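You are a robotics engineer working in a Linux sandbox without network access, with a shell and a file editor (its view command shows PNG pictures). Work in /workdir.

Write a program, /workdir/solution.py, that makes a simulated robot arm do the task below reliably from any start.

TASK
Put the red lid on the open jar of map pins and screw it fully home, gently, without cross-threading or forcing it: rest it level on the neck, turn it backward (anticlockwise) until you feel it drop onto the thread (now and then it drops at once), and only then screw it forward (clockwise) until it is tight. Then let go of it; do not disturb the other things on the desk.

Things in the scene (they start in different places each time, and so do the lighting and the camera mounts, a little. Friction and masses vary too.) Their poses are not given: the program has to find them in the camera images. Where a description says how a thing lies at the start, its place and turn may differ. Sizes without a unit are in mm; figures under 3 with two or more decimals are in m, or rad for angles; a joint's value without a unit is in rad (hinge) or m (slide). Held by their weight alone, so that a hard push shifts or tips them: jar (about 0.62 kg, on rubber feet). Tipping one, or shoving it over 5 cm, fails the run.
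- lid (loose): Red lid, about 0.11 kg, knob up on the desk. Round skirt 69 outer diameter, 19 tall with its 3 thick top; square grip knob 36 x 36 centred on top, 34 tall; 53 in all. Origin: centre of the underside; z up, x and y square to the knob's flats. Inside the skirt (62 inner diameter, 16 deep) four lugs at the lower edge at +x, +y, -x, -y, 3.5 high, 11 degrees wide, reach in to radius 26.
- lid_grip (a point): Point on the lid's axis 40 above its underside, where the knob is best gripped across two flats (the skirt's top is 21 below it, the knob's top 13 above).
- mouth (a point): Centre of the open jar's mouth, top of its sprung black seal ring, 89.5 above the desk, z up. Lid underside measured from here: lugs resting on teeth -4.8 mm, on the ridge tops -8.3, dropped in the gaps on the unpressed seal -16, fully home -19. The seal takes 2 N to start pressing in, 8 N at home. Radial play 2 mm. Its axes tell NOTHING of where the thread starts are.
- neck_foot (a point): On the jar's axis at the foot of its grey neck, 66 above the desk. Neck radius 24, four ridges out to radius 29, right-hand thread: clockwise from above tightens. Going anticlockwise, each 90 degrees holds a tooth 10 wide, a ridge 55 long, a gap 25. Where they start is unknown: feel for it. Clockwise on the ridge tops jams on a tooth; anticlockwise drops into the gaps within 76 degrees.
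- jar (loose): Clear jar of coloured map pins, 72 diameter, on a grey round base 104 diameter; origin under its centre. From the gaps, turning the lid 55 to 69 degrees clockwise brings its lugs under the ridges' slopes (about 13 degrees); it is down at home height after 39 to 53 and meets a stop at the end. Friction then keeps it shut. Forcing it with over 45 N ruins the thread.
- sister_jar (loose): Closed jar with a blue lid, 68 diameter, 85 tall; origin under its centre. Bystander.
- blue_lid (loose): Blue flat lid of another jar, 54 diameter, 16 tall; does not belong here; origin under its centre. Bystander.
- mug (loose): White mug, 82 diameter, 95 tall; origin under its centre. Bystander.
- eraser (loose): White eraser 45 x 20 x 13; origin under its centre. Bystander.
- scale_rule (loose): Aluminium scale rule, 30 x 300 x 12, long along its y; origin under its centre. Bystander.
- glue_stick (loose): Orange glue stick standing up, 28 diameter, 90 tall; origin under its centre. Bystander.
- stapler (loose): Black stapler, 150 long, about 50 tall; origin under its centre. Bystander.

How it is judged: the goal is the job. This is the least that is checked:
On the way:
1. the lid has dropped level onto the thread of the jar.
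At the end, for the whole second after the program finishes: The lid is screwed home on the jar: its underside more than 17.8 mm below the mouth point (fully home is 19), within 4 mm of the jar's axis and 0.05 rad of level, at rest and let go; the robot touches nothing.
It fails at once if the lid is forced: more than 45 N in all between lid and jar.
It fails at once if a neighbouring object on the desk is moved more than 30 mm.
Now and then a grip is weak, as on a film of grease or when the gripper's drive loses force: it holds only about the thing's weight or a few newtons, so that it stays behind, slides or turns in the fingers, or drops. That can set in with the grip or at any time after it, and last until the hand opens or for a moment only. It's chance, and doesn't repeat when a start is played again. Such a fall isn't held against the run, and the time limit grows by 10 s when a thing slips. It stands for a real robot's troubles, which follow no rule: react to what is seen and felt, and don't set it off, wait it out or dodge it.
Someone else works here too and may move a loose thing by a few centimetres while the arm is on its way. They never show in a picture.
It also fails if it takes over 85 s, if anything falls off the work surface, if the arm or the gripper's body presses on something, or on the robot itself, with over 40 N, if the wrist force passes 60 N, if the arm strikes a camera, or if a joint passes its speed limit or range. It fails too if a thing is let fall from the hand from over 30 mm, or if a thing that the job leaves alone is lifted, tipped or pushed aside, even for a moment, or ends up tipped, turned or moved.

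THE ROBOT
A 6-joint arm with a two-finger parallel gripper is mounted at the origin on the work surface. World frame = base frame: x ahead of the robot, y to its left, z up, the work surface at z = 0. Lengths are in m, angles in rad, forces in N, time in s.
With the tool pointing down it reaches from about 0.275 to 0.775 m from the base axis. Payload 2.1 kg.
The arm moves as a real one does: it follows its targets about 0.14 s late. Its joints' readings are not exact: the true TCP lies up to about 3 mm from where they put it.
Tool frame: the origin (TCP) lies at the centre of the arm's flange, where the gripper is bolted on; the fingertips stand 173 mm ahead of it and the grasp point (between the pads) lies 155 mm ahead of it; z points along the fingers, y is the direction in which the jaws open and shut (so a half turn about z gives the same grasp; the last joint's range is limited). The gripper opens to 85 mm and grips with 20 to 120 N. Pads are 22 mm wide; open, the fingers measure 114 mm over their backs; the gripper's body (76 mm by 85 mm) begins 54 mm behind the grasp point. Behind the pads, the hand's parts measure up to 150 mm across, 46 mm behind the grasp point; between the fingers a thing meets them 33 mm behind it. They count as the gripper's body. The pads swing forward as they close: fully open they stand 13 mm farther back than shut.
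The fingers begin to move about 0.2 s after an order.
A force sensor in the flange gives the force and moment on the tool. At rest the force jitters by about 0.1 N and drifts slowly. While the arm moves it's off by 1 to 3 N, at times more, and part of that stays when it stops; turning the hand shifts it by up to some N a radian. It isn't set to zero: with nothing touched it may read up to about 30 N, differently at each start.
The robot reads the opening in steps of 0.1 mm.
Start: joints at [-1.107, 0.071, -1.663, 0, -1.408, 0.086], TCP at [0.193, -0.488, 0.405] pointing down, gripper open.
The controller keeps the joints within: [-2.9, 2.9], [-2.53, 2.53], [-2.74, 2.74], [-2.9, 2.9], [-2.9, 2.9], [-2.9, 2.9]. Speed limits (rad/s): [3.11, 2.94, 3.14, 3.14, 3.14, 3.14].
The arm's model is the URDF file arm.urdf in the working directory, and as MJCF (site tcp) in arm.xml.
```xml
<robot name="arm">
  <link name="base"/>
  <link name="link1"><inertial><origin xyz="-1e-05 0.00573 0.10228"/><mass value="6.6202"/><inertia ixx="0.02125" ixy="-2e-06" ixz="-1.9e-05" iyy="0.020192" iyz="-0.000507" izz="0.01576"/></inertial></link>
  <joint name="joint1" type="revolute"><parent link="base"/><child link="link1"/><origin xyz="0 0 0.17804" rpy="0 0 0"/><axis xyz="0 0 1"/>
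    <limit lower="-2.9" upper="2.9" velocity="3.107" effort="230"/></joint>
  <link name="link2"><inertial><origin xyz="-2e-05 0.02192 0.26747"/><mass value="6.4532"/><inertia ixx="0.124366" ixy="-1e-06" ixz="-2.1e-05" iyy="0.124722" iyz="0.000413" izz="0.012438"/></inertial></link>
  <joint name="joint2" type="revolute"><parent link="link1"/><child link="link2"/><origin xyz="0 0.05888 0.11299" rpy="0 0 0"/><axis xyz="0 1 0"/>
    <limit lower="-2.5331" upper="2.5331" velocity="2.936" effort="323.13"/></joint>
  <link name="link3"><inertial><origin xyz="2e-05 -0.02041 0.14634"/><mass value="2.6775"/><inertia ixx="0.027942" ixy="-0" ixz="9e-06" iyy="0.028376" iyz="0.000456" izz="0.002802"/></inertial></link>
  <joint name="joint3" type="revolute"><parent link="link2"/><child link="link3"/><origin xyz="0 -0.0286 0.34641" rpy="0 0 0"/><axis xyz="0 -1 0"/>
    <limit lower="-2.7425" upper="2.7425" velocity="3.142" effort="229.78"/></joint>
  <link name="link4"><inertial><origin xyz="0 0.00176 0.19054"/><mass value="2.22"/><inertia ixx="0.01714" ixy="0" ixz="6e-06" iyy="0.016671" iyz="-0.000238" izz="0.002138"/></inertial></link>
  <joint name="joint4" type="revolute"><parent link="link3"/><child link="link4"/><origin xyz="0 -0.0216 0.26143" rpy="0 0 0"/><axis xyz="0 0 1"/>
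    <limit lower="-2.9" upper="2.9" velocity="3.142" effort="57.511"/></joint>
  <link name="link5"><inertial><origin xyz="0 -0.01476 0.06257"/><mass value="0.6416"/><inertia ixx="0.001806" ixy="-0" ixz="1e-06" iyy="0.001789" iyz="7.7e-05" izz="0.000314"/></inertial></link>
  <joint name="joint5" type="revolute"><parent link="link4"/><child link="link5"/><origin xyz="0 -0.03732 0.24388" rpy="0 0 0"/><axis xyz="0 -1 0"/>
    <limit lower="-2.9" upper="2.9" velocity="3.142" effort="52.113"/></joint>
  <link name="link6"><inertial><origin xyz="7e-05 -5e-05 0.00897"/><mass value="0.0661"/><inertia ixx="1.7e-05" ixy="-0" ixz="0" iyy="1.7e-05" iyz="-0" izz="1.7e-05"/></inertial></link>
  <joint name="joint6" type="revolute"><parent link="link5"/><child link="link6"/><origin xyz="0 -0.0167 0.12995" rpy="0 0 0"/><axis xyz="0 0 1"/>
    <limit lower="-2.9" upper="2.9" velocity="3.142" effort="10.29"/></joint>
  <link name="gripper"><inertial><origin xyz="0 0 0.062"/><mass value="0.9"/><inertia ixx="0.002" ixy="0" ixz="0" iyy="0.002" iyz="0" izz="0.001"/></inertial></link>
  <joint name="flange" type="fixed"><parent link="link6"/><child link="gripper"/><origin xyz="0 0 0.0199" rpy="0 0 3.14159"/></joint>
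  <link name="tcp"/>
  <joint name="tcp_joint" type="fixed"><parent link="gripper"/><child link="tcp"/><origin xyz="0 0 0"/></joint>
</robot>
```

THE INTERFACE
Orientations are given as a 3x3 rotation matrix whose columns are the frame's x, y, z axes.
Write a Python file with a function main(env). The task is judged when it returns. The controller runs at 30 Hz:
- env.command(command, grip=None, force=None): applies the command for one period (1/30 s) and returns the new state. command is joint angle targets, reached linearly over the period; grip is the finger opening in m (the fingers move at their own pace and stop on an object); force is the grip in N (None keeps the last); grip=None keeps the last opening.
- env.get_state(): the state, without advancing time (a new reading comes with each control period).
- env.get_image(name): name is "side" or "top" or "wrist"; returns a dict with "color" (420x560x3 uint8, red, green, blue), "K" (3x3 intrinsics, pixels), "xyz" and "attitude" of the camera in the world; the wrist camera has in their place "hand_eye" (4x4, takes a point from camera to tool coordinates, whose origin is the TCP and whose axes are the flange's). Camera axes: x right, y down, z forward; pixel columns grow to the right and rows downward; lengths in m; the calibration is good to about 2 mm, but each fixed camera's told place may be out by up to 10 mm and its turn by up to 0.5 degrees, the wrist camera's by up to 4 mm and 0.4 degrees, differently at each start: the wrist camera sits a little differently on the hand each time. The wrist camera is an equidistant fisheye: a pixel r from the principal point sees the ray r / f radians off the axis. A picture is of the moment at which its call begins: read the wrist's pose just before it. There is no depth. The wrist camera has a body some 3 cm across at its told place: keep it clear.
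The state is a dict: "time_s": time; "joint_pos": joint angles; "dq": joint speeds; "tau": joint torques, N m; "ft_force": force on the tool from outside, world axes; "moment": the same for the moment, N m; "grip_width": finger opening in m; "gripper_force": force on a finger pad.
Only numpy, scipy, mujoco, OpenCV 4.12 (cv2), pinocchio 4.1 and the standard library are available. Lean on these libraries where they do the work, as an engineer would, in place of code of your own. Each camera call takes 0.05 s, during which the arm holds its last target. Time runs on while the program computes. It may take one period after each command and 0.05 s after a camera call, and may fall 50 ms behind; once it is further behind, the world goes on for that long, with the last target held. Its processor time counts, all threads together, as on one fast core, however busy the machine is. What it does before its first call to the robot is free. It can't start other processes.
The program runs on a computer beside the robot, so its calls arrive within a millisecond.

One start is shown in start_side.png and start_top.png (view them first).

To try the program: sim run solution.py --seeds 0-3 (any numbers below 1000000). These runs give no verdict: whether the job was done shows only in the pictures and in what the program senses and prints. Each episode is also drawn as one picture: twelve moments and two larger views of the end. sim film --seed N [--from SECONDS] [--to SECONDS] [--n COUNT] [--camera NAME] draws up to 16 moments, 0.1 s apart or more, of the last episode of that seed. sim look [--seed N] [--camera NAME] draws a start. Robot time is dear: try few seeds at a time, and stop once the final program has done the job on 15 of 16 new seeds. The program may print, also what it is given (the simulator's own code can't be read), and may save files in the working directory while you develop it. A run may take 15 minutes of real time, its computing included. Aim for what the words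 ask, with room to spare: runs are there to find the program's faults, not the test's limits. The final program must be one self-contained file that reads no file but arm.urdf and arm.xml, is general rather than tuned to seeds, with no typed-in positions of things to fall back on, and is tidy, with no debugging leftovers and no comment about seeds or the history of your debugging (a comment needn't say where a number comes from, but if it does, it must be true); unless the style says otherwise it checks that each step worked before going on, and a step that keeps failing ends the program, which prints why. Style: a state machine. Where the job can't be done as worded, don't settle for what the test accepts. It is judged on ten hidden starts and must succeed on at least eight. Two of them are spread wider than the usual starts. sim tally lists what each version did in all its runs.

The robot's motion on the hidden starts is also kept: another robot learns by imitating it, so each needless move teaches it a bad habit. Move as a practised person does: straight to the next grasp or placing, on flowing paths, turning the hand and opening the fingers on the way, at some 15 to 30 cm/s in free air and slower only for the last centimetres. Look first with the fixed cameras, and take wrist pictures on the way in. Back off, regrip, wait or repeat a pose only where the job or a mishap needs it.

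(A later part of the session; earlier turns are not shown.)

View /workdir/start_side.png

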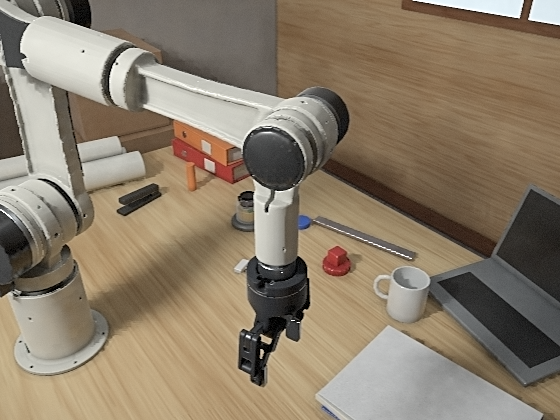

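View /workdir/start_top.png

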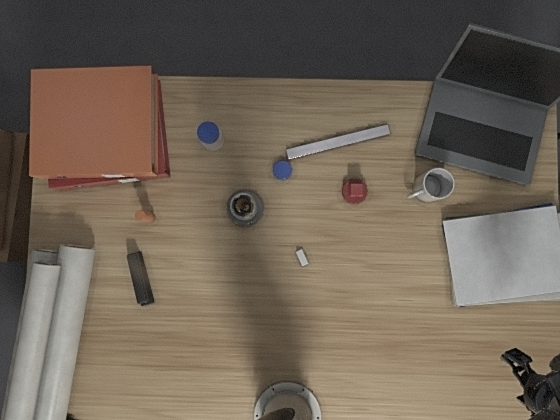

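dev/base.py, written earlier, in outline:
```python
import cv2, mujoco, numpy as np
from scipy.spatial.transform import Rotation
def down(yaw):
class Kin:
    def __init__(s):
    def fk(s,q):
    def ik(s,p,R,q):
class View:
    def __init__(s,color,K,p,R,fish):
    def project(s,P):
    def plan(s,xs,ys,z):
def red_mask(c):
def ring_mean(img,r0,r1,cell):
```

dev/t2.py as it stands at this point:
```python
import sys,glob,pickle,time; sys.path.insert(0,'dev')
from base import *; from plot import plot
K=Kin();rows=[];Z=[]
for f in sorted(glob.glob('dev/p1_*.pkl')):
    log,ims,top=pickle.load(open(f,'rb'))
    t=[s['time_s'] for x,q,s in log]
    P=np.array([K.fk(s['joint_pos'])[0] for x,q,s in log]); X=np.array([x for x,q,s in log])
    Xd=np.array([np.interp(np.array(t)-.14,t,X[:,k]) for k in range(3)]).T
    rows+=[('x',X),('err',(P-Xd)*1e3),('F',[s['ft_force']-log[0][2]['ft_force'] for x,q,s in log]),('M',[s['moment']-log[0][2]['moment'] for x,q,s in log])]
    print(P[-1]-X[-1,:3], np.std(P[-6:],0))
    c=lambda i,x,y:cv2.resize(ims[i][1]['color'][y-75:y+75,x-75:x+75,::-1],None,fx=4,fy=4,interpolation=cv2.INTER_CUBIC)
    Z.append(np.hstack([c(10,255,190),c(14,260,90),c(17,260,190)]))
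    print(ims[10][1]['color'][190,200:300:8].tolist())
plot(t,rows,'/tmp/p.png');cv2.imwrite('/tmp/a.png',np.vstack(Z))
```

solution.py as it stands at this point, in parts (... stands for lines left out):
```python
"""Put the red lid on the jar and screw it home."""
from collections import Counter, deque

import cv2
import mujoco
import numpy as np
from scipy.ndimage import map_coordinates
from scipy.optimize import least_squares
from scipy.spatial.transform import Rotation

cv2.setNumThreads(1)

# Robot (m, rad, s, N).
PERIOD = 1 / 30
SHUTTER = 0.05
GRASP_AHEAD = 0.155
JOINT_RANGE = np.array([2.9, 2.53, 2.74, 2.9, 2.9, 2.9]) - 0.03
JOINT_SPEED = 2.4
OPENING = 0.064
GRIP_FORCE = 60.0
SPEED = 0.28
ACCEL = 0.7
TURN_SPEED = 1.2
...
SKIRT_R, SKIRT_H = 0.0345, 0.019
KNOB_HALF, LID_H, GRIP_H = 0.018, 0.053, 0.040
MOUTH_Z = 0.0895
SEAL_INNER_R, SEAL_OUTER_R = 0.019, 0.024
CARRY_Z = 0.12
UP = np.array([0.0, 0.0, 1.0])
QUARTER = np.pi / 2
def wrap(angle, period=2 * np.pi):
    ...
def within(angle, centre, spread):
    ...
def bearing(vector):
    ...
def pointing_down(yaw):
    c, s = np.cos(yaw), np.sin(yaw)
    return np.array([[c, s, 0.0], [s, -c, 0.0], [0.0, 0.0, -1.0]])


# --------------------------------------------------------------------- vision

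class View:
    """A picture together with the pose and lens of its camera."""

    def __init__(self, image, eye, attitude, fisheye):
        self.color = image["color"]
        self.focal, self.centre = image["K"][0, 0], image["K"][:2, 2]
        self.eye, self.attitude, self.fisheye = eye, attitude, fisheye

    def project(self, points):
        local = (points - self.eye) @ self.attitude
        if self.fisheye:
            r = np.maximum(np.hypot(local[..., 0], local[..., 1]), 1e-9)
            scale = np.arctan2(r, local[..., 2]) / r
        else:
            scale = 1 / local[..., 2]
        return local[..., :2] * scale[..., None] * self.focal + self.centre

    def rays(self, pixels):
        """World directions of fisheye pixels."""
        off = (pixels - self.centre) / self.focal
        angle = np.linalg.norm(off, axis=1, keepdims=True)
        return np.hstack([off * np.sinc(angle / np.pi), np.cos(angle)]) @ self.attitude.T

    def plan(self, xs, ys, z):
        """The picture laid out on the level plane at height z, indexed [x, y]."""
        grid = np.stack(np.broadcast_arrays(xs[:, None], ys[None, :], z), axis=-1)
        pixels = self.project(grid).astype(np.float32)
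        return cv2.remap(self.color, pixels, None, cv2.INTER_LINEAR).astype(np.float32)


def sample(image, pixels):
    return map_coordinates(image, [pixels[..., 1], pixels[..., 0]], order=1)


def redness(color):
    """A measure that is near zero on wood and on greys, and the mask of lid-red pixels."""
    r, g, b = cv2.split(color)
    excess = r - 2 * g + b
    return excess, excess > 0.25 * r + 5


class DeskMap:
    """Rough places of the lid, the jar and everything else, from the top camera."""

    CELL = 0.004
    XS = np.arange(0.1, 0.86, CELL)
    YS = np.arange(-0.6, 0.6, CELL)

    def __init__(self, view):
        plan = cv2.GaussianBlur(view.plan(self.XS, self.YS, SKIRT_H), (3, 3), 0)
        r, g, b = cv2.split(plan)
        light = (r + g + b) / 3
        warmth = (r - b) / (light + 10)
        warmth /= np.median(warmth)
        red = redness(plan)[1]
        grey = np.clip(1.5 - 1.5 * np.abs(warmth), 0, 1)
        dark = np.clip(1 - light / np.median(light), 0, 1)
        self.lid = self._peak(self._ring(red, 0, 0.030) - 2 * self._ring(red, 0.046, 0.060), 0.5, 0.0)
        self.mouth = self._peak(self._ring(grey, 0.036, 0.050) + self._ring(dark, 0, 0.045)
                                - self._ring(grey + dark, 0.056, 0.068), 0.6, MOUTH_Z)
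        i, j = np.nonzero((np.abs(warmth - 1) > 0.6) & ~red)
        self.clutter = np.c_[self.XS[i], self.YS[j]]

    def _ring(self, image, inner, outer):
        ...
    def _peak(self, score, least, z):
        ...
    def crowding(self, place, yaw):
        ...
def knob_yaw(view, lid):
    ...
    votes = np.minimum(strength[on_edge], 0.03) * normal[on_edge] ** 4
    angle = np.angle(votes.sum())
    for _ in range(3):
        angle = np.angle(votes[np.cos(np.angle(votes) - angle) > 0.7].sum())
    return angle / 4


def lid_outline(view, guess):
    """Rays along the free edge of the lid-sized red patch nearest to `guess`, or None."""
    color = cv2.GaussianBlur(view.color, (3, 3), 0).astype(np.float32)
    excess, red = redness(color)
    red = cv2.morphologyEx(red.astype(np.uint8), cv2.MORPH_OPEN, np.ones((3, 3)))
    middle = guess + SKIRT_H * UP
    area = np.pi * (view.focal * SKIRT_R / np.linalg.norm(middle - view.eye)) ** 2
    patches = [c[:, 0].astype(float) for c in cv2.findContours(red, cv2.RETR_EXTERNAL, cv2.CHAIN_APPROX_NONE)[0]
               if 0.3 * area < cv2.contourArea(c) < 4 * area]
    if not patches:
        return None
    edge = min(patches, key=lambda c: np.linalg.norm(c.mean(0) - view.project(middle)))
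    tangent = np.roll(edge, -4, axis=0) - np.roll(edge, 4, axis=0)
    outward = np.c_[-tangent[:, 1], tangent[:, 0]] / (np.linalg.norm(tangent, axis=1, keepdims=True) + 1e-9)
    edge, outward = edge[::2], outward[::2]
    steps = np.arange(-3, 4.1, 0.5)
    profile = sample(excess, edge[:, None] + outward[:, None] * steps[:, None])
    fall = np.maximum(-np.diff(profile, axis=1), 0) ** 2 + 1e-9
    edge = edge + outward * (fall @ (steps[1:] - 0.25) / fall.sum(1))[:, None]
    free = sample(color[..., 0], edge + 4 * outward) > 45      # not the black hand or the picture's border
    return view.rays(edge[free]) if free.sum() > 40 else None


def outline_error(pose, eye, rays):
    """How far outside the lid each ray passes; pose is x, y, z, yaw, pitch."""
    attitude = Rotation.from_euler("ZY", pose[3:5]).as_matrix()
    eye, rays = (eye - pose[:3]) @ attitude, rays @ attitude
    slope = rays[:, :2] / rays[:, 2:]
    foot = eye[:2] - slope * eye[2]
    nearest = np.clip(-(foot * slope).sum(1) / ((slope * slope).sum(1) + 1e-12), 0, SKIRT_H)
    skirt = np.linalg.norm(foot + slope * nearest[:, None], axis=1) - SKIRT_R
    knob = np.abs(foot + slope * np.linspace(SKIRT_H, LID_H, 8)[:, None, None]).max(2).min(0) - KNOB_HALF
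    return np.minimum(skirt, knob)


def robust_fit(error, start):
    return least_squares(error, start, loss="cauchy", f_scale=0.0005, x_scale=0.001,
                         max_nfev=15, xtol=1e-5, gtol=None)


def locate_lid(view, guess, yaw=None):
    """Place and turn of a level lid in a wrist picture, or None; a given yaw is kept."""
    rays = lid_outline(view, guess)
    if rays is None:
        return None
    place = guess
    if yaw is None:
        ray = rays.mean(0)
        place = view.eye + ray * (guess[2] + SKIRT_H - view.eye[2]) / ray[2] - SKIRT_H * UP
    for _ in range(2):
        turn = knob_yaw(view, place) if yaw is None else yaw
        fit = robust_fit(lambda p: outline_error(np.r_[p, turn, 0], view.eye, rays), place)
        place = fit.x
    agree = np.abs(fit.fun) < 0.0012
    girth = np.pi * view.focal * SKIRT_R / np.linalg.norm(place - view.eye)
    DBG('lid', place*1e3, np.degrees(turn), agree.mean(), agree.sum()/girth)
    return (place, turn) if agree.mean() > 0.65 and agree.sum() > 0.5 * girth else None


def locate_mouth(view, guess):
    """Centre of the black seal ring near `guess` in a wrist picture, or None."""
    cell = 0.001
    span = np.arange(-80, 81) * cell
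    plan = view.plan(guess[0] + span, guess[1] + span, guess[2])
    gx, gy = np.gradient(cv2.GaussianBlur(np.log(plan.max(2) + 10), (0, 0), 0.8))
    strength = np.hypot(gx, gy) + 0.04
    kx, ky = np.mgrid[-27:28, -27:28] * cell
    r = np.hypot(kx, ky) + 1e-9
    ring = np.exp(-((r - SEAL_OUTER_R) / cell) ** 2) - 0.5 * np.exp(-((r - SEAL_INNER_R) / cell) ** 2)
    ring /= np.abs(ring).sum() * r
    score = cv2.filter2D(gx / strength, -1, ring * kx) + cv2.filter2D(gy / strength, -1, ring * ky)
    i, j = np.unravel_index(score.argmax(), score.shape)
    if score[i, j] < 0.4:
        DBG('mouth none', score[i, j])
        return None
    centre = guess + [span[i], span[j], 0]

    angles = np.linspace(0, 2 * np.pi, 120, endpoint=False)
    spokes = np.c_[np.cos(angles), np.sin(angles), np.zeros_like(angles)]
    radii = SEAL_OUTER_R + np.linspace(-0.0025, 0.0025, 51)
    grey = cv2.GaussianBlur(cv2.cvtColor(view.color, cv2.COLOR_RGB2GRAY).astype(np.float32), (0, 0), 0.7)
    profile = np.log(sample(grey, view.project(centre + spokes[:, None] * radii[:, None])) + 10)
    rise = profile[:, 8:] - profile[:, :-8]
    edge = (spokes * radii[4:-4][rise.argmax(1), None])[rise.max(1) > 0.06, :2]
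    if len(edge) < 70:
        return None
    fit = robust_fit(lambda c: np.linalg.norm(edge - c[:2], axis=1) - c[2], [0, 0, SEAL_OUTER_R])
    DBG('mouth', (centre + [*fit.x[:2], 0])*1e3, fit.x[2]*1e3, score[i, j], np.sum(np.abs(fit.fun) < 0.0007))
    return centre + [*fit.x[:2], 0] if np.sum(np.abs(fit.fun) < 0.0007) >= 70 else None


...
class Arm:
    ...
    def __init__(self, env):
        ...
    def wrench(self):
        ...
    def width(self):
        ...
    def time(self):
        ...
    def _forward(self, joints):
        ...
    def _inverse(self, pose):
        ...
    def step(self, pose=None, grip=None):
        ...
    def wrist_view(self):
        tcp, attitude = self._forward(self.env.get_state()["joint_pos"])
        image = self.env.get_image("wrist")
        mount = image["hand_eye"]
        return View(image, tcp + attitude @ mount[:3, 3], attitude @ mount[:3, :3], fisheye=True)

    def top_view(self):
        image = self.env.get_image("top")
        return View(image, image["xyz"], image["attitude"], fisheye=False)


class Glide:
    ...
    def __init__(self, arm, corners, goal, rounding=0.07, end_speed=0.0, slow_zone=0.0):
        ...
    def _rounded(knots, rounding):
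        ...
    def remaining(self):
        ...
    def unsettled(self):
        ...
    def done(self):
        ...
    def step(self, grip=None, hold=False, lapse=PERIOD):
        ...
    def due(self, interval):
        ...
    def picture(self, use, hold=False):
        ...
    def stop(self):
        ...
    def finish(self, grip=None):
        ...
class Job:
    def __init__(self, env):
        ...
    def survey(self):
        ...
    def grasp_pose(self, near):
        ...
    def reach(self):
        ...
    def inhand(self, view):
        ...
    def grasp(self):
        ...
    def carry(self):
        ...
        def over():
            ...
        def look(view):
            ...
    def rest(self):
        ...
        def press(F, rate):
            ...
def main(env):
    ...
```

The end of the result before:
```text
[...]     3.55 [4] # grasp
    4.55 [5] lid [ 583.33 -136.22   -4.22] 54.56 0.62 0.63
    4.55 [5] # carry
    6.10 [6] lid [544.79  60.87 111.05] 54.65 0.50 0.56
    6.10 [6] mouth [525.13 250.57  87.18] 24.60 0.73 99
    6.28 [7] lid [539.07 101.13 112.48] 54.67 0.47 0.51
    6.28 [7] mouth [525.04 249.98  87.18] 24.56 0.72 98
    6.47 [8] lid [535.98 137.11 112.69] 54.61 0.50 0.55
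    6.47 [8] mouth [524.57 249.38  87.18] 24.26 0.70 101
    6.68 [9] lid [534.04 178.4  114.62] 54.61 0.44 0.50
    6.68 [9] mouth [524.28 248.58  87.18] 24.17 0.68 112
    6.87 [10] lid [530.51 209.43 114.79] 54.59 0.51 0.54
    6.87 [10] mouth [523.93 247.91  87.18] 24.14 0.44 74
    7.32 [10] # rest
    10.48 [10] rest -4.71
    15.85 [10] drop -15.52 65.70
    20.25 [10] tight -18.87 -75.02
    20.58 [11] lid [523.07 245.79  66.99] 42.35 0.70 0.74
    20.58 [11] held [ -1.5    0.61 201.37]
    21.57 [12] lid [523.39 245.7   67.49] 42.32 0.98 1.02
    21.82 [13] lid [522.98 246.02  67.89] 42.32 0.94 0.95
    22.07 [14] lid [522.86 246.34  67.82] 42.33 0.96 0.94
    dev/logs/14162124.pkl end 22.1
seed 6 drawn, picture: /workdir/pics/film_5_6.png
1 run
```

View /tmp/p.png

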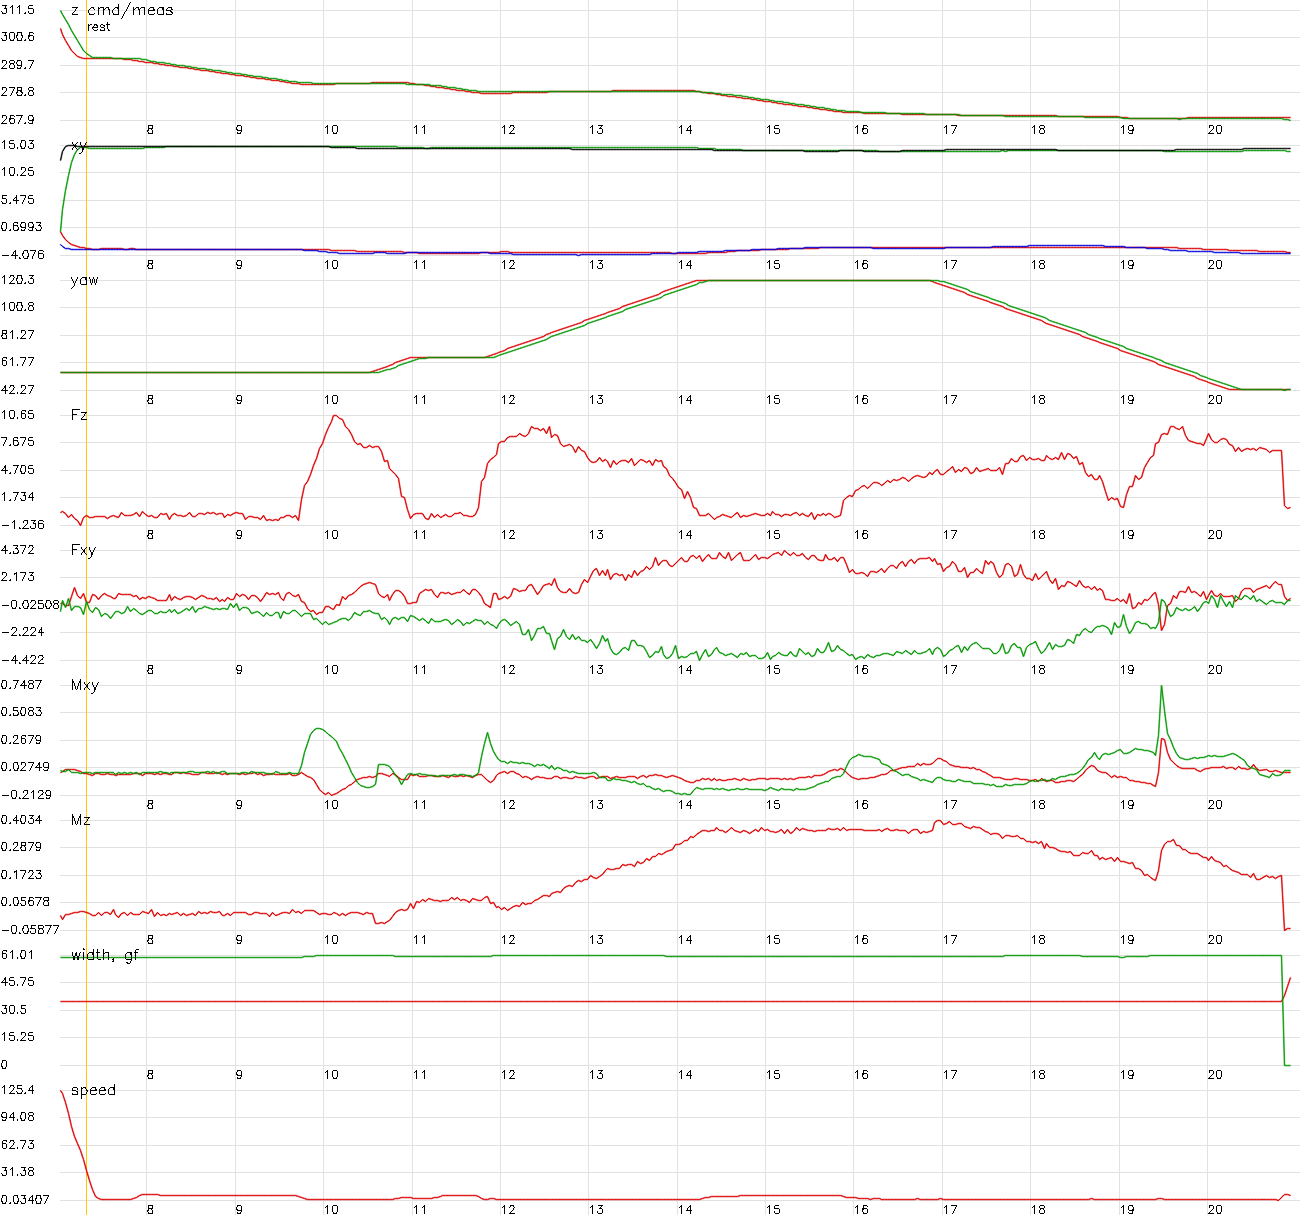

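```bash
cd /workdir; cat > dev/off.py <<'E'
import sys,glob,pickle,os,time; sys.path.insert(0,'dev')
from base import Kin
exec(open('solution.py').read())
np.set_printoptions(precision=2,suppress=True,linewidth=200,legacy='1.25')
DBG=lambda *a:None
K=Kin()
def load(n): return pickle.load(open(f'dev/logs/{n}.pkl','rb'))
def view(e):
    n,s,im=e
    if n!='wrist': return View(im,im['xyz'],im['attitude'],False),None
    p,R=K.fk(s['joint_pos']);H=im['hand_eye']
    return View(im,p+R@H[:3,3],R@H[:3,:3],True),np.r_[p,bearing(R[:,0])]
E
cat > dev/t4.py <<'E'
exec(open('dev/off.py').read())
log,ims,marks=load(14162124);O=[]
for i in (4,5,7,9,10,11):
    v,p=view(ims[i]); g=p[:3]-[0,0,.2] if i>4 else np.r_[p[:2],0]
    r=lid_outline(v,g); im=cv2.resize(v.color[...,::-1],None,fx=2,fy=2,interpolation=cv2.INTER_CUBIC)
    for u in v.project(v.eye+r): cv2.circle(im,tuple((u*2+1).astype(int).tolist()),1,(0,255,0),-1)
    O.append(im[60:760,200:800])
cv2.imwrite('/tmp/a.png',np.vstack([np.hstack(O[:3]),np.hstack(O[3:])]))
for q,s in log:
    if 9.55<s['time_s']<10.6 or 3.5<s['time_s']<4.5 or 11.6<s['time_s']<12.5: print(round(s['time_s'],2),np.array([K.fk(q)[0][2]*1e3,K.fk(s['joint_pos'])[0][2]*1e3,s['ft_force'][2],s['grip_width']*1e3,s['gripper_force']]))
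E
python3 dev/t4.py
```

View /tmp/a.png

```text
3.52 [197.14 201.25   0.69  63.98   0.  ]
3.55 [197.   199.85   0.82  63.98   0.  ]
3.58 [197.   198.86   1.65  63.98   0.  ]
3.62 [197.   198.22   1.48  63.98   0.  ]
3.65 [197.   197.87   1.16  63.98   0.  ]
3.68 [197.   197.72   1.56  63.98   0.  ]
3.72 [197.   197.69   1.25  63.98   0.  ]
3.75 [197.   197.7    1.4   63.98   0.  ]
3.78 [197.   197.69   1.2   60.51   0.  ]
3.82 [197.   197.7    1.55  55.8    0.  ]
3.85 [197.   197.68   1.23  50.84   0.  ]
3.88 [197.   197.63   1.45  45.88   0.  ]
3.92 [197.   197.55   1.42  40.8    0.  ]
3.95 [197.   197.48   7.56  35.84   5.72]
3.98 [197.   197.71  10.33  35.09  60.77]
4.02 [197.   197.7   11.86  35.09  60.94]
4.05 [197.   197.7   12.01  35.09  60.94]
4.08 [197.   197.7   12.27  35.09  60.94]
4.12 [197.   197.7   12.3   35.09  60.94]
4.15 [197.   197.7   11.94  35.09  60.94]
4.18 [197.   197.7   12.15  35.09  60.94]
4.22 [197.   197.7   12.35  35.09  60.94]
4.25 [197.   197.7   12.09  35.09  60.94]
4.28 [197.   197.71  11.98  35.09  60.94]
4.32 [197.   197.7   12.35  35.09  60.94]
4.35 [197.   197.7   12.13  35.09  60.94]
4.38 [197.   197.7   12.32  35.09  60.94]
4.42 [197.   197.7   12.22  35.09  60.94]
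4.45 [197.   197.7   12.    35.09  60.94]
4.48 [197.   197.7   12.05  35.09  60.94]
9.58 [282.87 283.5    0.81  35.09  59.8 ]
9.62 [282.7  283.34   0.91  35.09  59.8 ]
9.65 [282.53 283.16   0.64  35.09  59.8 ]
9.68 [282.37 283.     0.91  35.09  59.8 ]
9.72 [282.2  282.83   0.31  35.09  59.8 ]
9.75 [282.03 282.7    2.63  35.09  59.85]
9.78 [282.01 282.62   4.14  35.09  60.06]
9.82 [281.99 282.59   4.57  35.09  60.2 ]
9.85 [281.98 282.57   5.29  35.09  60.3 ]
9.88 [281.98 282.54   6.28  35.09  60.43]
9.92 [281.98 282.52   6.97  35.09  60.57]
9.95 [281.99 282.49   8.07  35.09  60.67]
9.98 [282.01 282.48   8.63  35.09  60.73]
10.02 [282.04 282.46   9.59  35.09  60.79]
10.05 [282.07 282.45  10.33  35.09  60.85]
10.08 [282.11 282.43  11.05  35.09  60.92]
10.12 [282.15 282.41  11.68  35.09  60.98]
10.15 [282.2  282.4   11.72  35.09  61.01]
10.18 [282.25 282.41  11.39  35.09  61.  ]
10.22 [282.29 282.41  11.2   35.09  60.99]
10.25 [282.34 282.43  10.45  35.09  60.98]
10.28 [282.38 282.44  10.14  35.09  60.98]
10.32 [282.42 282.45   9.66  35.09  60.97]
10.35 [282.45 282.47   8.87  35.09  60.96]
10.38 [282.47 282.47   8.57  35.09  60.96]
10.42 [282.5  282.48   8.66  35.09  60.95]
10.45 [282.52 282.49   8.25  35.09  60.93]
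10.48 [282.54 282.49   8.18  35.09  60.91]
10.52 [282.56 282.49   8.42  35.09  60.91]
10.55 [282.58 282.49   8.16  35.09  60.91]
10.58 [282.6  282.49   8.3   35.09  60.9 ]
11.62 [279.28 279.91   0.83  35.09  60.  ]
11.65 [279.12 279.74   0.73  35.09  60.  ]
11.68 [278.95 279.58   0.73  35.09  60.  ]
11.72 [278.78 279.41   0.99  35.09  60.  ]
11.75 [278.62 279.25   1.74  35.09  60.  ]
11.78 [278.45 279.15   4.5   35.09  60.18]
11.82 [278.44 279.12   5.02  35.09  60.33]
11.85 [278.43 279.1    6.52  35.09  60.44]
11.88 [278.44 279.09   6.86  35.09  60.44]
11.92 [278.45 279.09   7.09  35.09  60.47]
11.95 [278.46 279.07   7.44  35.09  60.59]
11.98 [278.47 279.06   8.67  35.09  60.68]
12.02 [278.5  279.06   8.9   35.09  60.72]
12.05 [278.52 279.06   8.83  35.09  60.75]
12.08 [278.55 279.04   9.31  35.09  60.77]
12.12 [278.58 279.04   9.34  35.09  60.79]
12.15 [278.61 279.04   9.43  35.09  60.8 ]
12.18 [278.64 279.04   9.39  35.09  60.81]
12.22 [278.67 279.04   9.72  35.09  60.82]
12.25 [278.7  279.03   9.5   35.09  60.83]
12.28 [278.73 279.03   9.41  35.09  60.83]
12.32 [278.76 279.04   9.75  35.09  60.83]
12.35 [278.79 279.02  10.43  35.09  60.83]
12.38 [278.83 279.03  10.31  35.09  60.84]
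12.42 [278.87 279.02  10.25  35.09  60.85]
12.45 [278.91 279.03  10.1   35.09  60.87]
12.48 [278.94 279.02  10.23  35.09  60.88]
```

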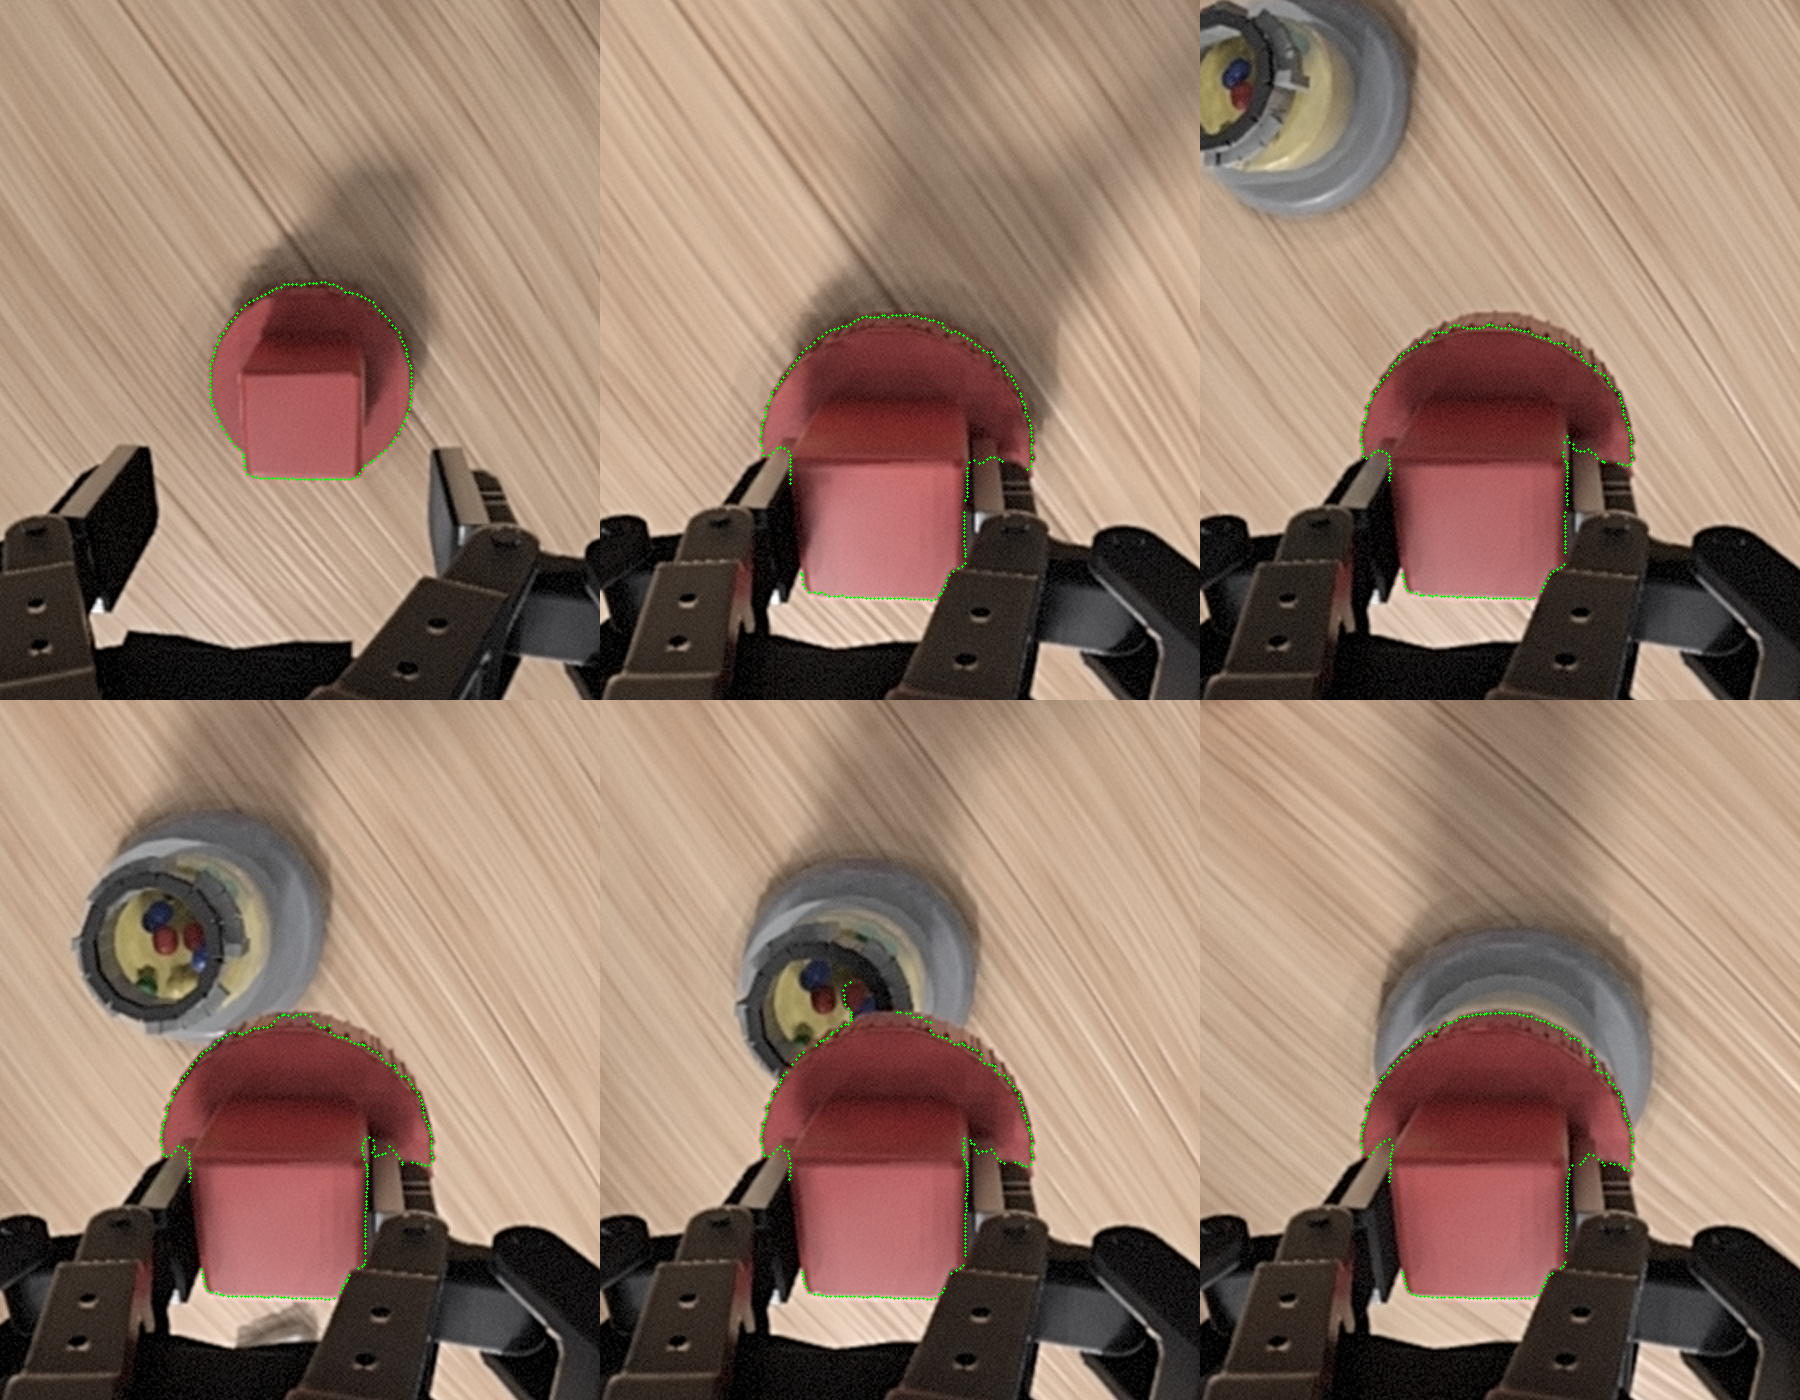

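```bash
cd /workdir; python3 - <<'E'
s=open('dev/head0.py').read()
a=s.index('class View:'); b=s.index('def sample(')
s=s[:a]+'''class View:
    """A picture from a pinhole camera, together with the camera's pose."""

    def __init__(self, image, eye, attitude):
        self.color = image["color"]
        self.focal, self.centre = image["K"][0, 0], image["K"][:2, 2]
        self.eye, self.attitude = eye, attitude

    def _lens(self, local):
        return 1 / local[..., 2]

    def project(self, points):
        local = (points - self.eye) @ self.attitude
        return local[..., :2] * self._lens(local)[..., None] * self.focal + self.centre

    def plan(self, xs, ys, z):
        """The picture laid out on the level plane at height z, indexed [x, y]."""
        grid = np.stack(np.broadcast_arrays(xs[:, None], ys[None, :], z), axis=-1)
        pixels = self.project(grid).astype(np.float32)
        return cv2.remap(self.color, pixels, None, cv2.INTER_LINEAR).astype(np.float32)


class WristView(View):
    """A picture from the fisheye on the hand."""

    def __init__(self, image, tcp, hand, opening):
        mount = image["hand_eye"]
        super().__init__(image, tcp + hand @ mount[:3, 3], hand @ mount[:3, :3])
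        self.tcp, self.hand, self.opening = tcp, hand, opening

    def _lens(self, local):
        r = np.maximum(np.hypot(local[..., 0], local[..., 1]), 1e-9)
        return np.arctan2(r, local[..., 2]) / r

    def rays(self, pixels):
        off = (pixels - self.centre) / self.focal
        angle = np.linalg.norm(off, axis=1, keepdims=True)
        return np.hstack([off * np.sinc(angle / np.pi), np.cos(angle)]) @ self.attitude.T

    def near_fingers(self, rays):
        """Which rays pass through a generous envelope of the fingers."""
        eye, rays = (self.eye - self.tcp) @ self.hand, rays @ self.hand
        back = np.linspace(0, 0.08, 12)[:, None]
        reach = (FINGERTIP_AHEAD - back - eye[2]) / rays[:, 2]
        x = np.abs(eye[0] + reach * rays[:, 0])
        y = np.abs(eye[1] + reach * rays[:, 1]) - self.opening / 2
        return ((x < np.where(back < 0.035, 0.016, 0.024)) & (y > -0.004) & (y < 0.024 + 0.6 * back)).any(0)


'''+s[b:]
s=s.replace('GRASP_AHEAD = 0.155','GRASP_AHEAD, FINGERTIP_AHEAD = 0.155, 0.173')
a=s.index('def redness'); b=s.index('class DeskMap')
s=s[:a]+'''def red_mask(color):
    """Pixels that are clearly redder than the desk."""
    r, g, b = cv2.split(color)
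    redness = (r - 2 * g + b) / (r + 25)
    return redness > np.median(redness[::4, ::4]) + 0.12


'''+s[b:]
s=s.replace('redness(plan)[1]','red_mask(plan)')
a=s.index('def lid_outline'); b=s.index('def locate_mouth')
s=s[:a]+'''def lid_outline(view, guess):
    """Rays along the free edge of the lid-sized red patch nearest to `guess`, or None."""
    color = cv2.GaussianBlur(view.color, (3, 3), 0).astype(np.float32)
    red = cv2.morphologyEx(red_mask(color).astype(np.uint8), cv2.MORPH_OPEN, np.ones((3, 3)))
    middle = guess + SKIRT_H * UP
    area = np.pi * (view.focal * SKIRT_R / np.linalg.norm(middle - view.eye)) ** 2
    contours, _ = cv2.findContours(red, cv2.RETR_EXTERNAL, cv2.CHAIN_APPROX_NONE)
    patches = [c[:, 0].astype(float) for c in contours if 0.3 * area < cv2.contourArea(c) < 4 * area]
    if not patches:
        return None
    edge = min(patches, key=lambda c: np.linalg.norm(c.mean(0) - view.project(middle)))
    tangent = np.roll(edge, -4, axis=0) - np.roll(edge, 4, axis=0)
    outward = np.c_[-tangent[:, 1], tangent[:, 0]] / (np.linalg.norm(tangent, axis=1, keepdims=True) + 1e-9)
    edge, outward = edge[::2], outward[::2]

    # Each point moves to where the colour changes fastest across the edge.
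    steps = np.arange(-2.5, 3.1, 0.5)
    change = (np.diff(sample(color, edge[:, None] + outward[:, None] * steps[:, None]), axis=1) ** 2).sum(2)
    weight = change ** 2 + 1e-9
    edge = edge + outward * (weight @ (steps[1:] - 0.25) / weight.sum(1))[:, None]
    rays = view.rays(edge[((edge > 4) & (edge < np.array(red.shape[::-1]) - 5)).all(1)])
    rays = rays[~view.near_fingers(rays)]
    return rays if len(rays) > 40 else None


def outline_error(view, rays, place, angles):
    """How far outside a lid at `place`, turned by yaw, pitch and roll, each ray passes."""
    attitude = Rotation.from_euler("ZYX", angles).as_matrix()
    eye, rays = (view.eye - place) @ attitude, rays @ attitude
    slope = rays[:, :2] / rays[:, 2:]
    foot = eye[:2] - slope * eye[2]
    nearest = np.clip(-(foot * slope).sum(1) / ((slope * slope).sum(1) + 1e-12), 0, SKIRT_H)
    skirt = np.linalg.norm(foot + slope * nearest[:, None], axis=1) - SKIRT_R
    knob = np.abs(foot + slope * np.linspace(SKIRT_H, LID_H, 8)[:, None, None]).max(2).min(0) - KNOB_HALF
    return np.minimum(skirt, knob)


def robust_fit(error, start):
    return least_squares(error, start, loss="cauchy", f_scale=0.0005, x_scale="jac",
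                         max_nfev=15, ftol=1e-4, gtol=None)


def locate_lid(view, guess, yaw=None):
    """Place and turn of a level lid in a wrist picture, or None; a given yaw is kept."""
    rays = lid_outline(view, guess)
    if rays is None:
        return None
    place = guess
    if yaw is None:
        ray = rays.mean(0)
        place = view.eye + ray * (guess[2] + SKIRT_H - view.eye[2]) / ray[2] - SKIRT_H * UP
    for _ in range(2):
        turn = knob_yaw(view, place) if yaw is None else yaw
        fit = robust_fit(lambda p: outline_error(view, rays, p, [turn, 0, 0]), place)
        place = fit.x
    agree = np.abs(fit.fun) < 0.0012
    girth = np.pi * view.focal * SKIRT_R / np.linalg.norm(place - view.eye)
    DBG('lid', place*1e3, np.degrees(turn), agree.mean(), agree.sum()/girth)
    return (place, turn) if agree.mean() > 0.65 and agree.sum() > 0.4 * girth else None


'''+s[b:]
s=s.replace('return map_coordinates(image, [pixels[..., 1], pixels[..., 0]], order=1)','return cv2.remap(image, pixels.astype(np.float32), None, cv2.INTER_LINEAR)').replace('from scipy.ndimage import map_coordinates\n','')
s=s.replace('''        image = self.env.get_image("wrist")
        mount = image["hand_eye"]
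        return View(image, tcp + attitude @ mount[:3, 3], attitude @ mount[:3, :3], fisheye=True)''','''        return WristView(self.env.get_image("wrist"), tcp, attitude, self.width)''').replace(', fisheye=False','')
old=open('solution.py').read()
open('solution.py','w').write(s+old[old.index('\nclass Job'):])
E
cat > dev/t5.py <<'E'
exec(open('dev/off.py').read().replace('return View(im,im[\'xyz\'],im[\'attitude\'],False)','return View(im,im[\'xyz\'],im[\'attitude\'])'))
E
sed -i "s/,im\['attitude'\],False)/,im['attitude'])/; s/return View(im,p+R@H\[:3,3\],R@H\[:3,:3\],True)/return WristView(im,p,R,s['grip_width'])/" dev/off.py
cat > dev/t5.py <<'E'
exec(open('dev/off.py').read())
DBG=lambda *a:print(*[f'{x:.2f}' if isinstance(x,float) else x for x in a],end=' | ')
for f in sorted(glob.glob('dev/p1_*.pkl')):
    log,ims,t=pickle.load(open(f,'rb'))
    for i in (3,4,6,8,10,11):
        v,p=view(('wrist',*ims[i])); locate_lid(v,np.r_[view(('wrist',*ims[6]))[1][:2],0]);print()
log,ims,marks=load(14162124);O=[]
for i in range(2,15):
    v,p=view(ims[i]); g=p[:3]-[0,0,.2] if 4<i<13 else np.r_[p[:2],0 if i<5 else .07]
    t=time.time();o=locate_lid(v,g,p[3] if i>4 else None);t=time.time()-t
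    r=lid_outline(v,g)
    if o:
        f=robust_fit(lambda x:outline_error(v,r,x[:3],[o[1],x[3],0]),np.r_[o[0],0])
        print(i,(o[0]-v.tcp)@v.hand*1e3,(f.x[:3]-v.tcp)@v.hand*1e3,np.degrees(f.x[3:]),round(t,3))
    if i in (4,5,7,9,12,13):
        im=cv2.resize(v.color[...,::-1],None,fx=3,fy=3,interpolation=cv2.INTER_CUBIC)
        e=outline_error(v,r,o[0],[o[1],0,0])
        for u,k in zip(v.project(v.eye+r),e): cv2.circle(im,tuple((u*3+1.5).astype(int).tolist()),1,(0,255,0) if abs(k)<.00025 else (255,0,0) if k<0 else (0,255,255),-1)
        O.append(im[480:1050,480:1020])
cv2.imwrite('/tmp/a.png',np.vstack([np.hstack(O[:3]),np.hstack(O[3:])]))
E
python3 dev/t5.py
```

View /tmp/a.png

```text
lid [ 584.45 -135.3     5.8 ] -34.70763 0.87 0.72 | 
lid [ 585.24 -132.14    4.77] -36.1095 0.90 0.88 | 
lid [ 585.45 -131.04    4.87] -35.11342 0.83 0.80 | 
lid [ 584.9  -131.94    2.52] -35.866676 0.85 0.83 | 
lid [ 584.61 -132.66    1.14] -35.60029 0.93 0.91 | 
lid [ 584.51 -131.28    2.46] -35.35183 0.80 0.77 | 
lid [ 512.11 -277.62    2.5 ] -28.535896 0.91 0.90 | 
lid [ 511.91 -276.15    2.33] -28.643951 0.92 0.91 | 
lid [ 511.86 -275.58    2.5 ] -28.409157 0.93 0.90 | 
lid [ 511.41 -276.11    1.16] -28.851343 0.94 0.92 | 
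lid [ 511.28 -276.35    0.25] -28.787146 0.91 0.91 | 
lid [ 511.07 -274.92    0.93] -28.605247 0.88 0.86 | 
lid [ 585.12 -134.68    3.98] -35.058876 0.80 0.80 | 2 [138.93  23.71 340.03] [138.75  23.21 339.56] [2.01] 0.014
lid [ 585.23 -133.34    2.5 ] -35.4108 0.94 0.93 | 3 [ 44.93  10.83 320.02] [ 44.94  11.27 319.85] [-1.74] 0.013
lid [ 584.7  -133.66   -0.18] -35.33944 0.97 0.96 | 4 [ -0.2    0.4  258.66] [ -0.14   0.1  258.69] [1.4] 0.014
lid [ 584.78 -135.17   -2.05] 54.56 0.98 0.53 | 5 [ -0.2    0.63 199.75] [ -0.11   1.48 195.56] [4.26] 0.01
lid [549.66  63.19 117.14] 54.65 0.90 0.48 | 6 [ -1.08   0.28 201.28] [ -0.62   1.74 194.22] [6.57] 0.016
lid [542.45 102.93 116.84] 54.67 0.84 0.45 | 7 [ -1.24   0.14 201.51] [ -0.73   1.77 193.79] [7.09] 0.01
lid [539.75 139.   117.54] 54.61 0.89 0.48 | 8 [ -1.01   0.34 201.07] [ -0.59   1.54 194.98] [5.68] 0.018
lid [535.84 179.41 116.99] 54.61 0.83 0.45 | 9 [ -0.95   0.34 201.09] [ -0.54   1.73 194.47] [6.2] 0.009
lid [531.15 210.19 115.83] 54.59 0.78 0.48 | 10 [ -0.61   0.45 200.77] [ -0.45   1.23 197.01] [3.72] 0.018
lid [523.69 246.31  67.7 ] 42.35 0.95 0.51 | 11 [ -0.61   0.68 200.67] [ -0.35   1.42 196.31] [4.2] 0.01
lid [523.56 246.34  67.45] 42.32 0.91 0.83 | 12 [  0.74   1.42 208.19] [  0.83   2.02 205.37] [2.87] 0.013
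lid [523.22 246.78  67.46] 42.32 0.88 0.84 | 13 [ -1.26   0.42 245.83] [ -1.17   1.06 242.94] [2.59] 0.023
lid [523.58 246.74  69.78] 42.33 0.88 0.86 | 14 [ -0.69   0.81 265.3 ] [ -0.85   0.92 264.78] [2.57] 0.019
```

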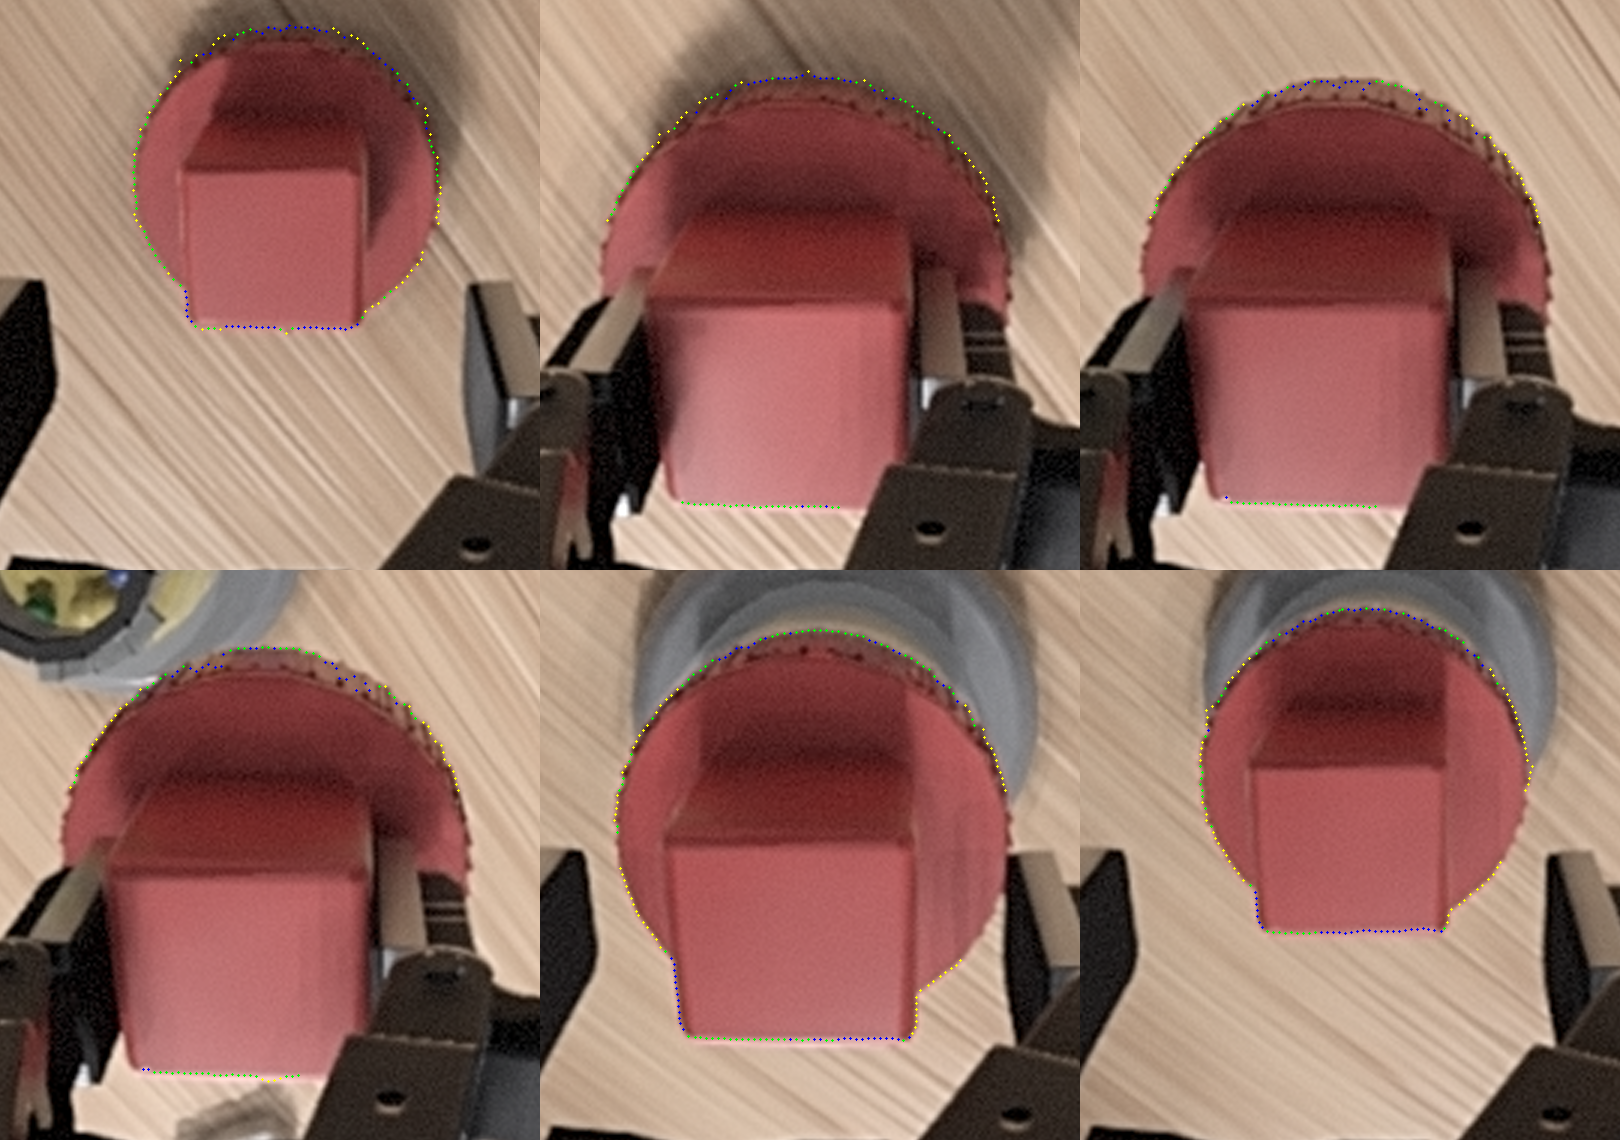

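```bash
cd /workdir; cat > dev/t6.py <<'E'
exec(open('dev/off.py').read())
def err(eye,rays,place,yaw,S):
    A=Rotation.from_euler('Z',yaw).as_matrix(); eye,rays=(eye-place)@A,rays@A
    slope=rays[:,:2]/rays[:,2:];foot=eye[:2]-slope*eye[2]
    n=np.clip(-(foot*slope).sum(1)/((slope*slope).sum(1)+1e-12),S[1],SKIRT_H-S[2])
    return np.minimum(np.linalg.norm(foot+slope*n[:,None],axis=1)-SKIRT_R-S[0],np.abs(foot+slope*np.linspace(SKIRT_H,LID_H-S[4],8)[:,None,None]).max(2).min(0)-KNOB_HALF-S[3])
G=[]
for f in sorted(glob.glob('dev/p1_*.pkl')):
    log,ims,t=pickle.load(open(f,'rb')); g=np.r_[view(('wrist',*ims[6]))[1][:2],0]
    V=[view(('wrist',*ims[i]))[0] for i in (4,5,6,7,8,9,10)]; G.append((V,*locate_lid(V[-1],g)))
log,ims,marks=load(14162124)
V=[view(ims[i])[0] for i in (12,13,14)];G.append((V,*locate_lid(V[0],np.array([.523,.246,.07]))))
R=[[lid_outline(v,p) for v in V] for V,p,y in G]
def res(x):
    o=[]
    for k,(V,p,y) in enumerate(G):
        z=x[5+6*k:11+6*k]
        for v,r in zip(V,R[k]):
            o.append(err(v.eye,r@Rotation.from_rotvec(v.hand@np.r_[z[4:6],0]).as_matrix().T,p+z[:3],y+z[3],x[:5]))
    return np.concatenate(o+[x[:5]*.3])
f=least_squares(res,np.zeros(5+6*len(G)),loss='cauchy',f_scale=.0005,x_scale='jac',gtol=None)
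print(f.x[:5]*1e3,np.median(np.abs(f.fun))*1e3)
for k,(V,p,y) in enumerate(G): z=f.x[5+6*k:11+6*k];print((p+z[:3])*1e3,np.degrees(z[3:]))
E
python3 dev/t6.py
```

```text
[ 0.46  9.19  0.14 -0.56  0.16] 0.26409759617760004
[ 583.35 -134.53    0.36] [ 1.6   0.33 -0.44]
[ 510.01 -277.98   -1.5 ] [ 1.03  0.24 -0.34]
[526.62 245.49  69.17] [-0.17 -0.73  0.24]
```

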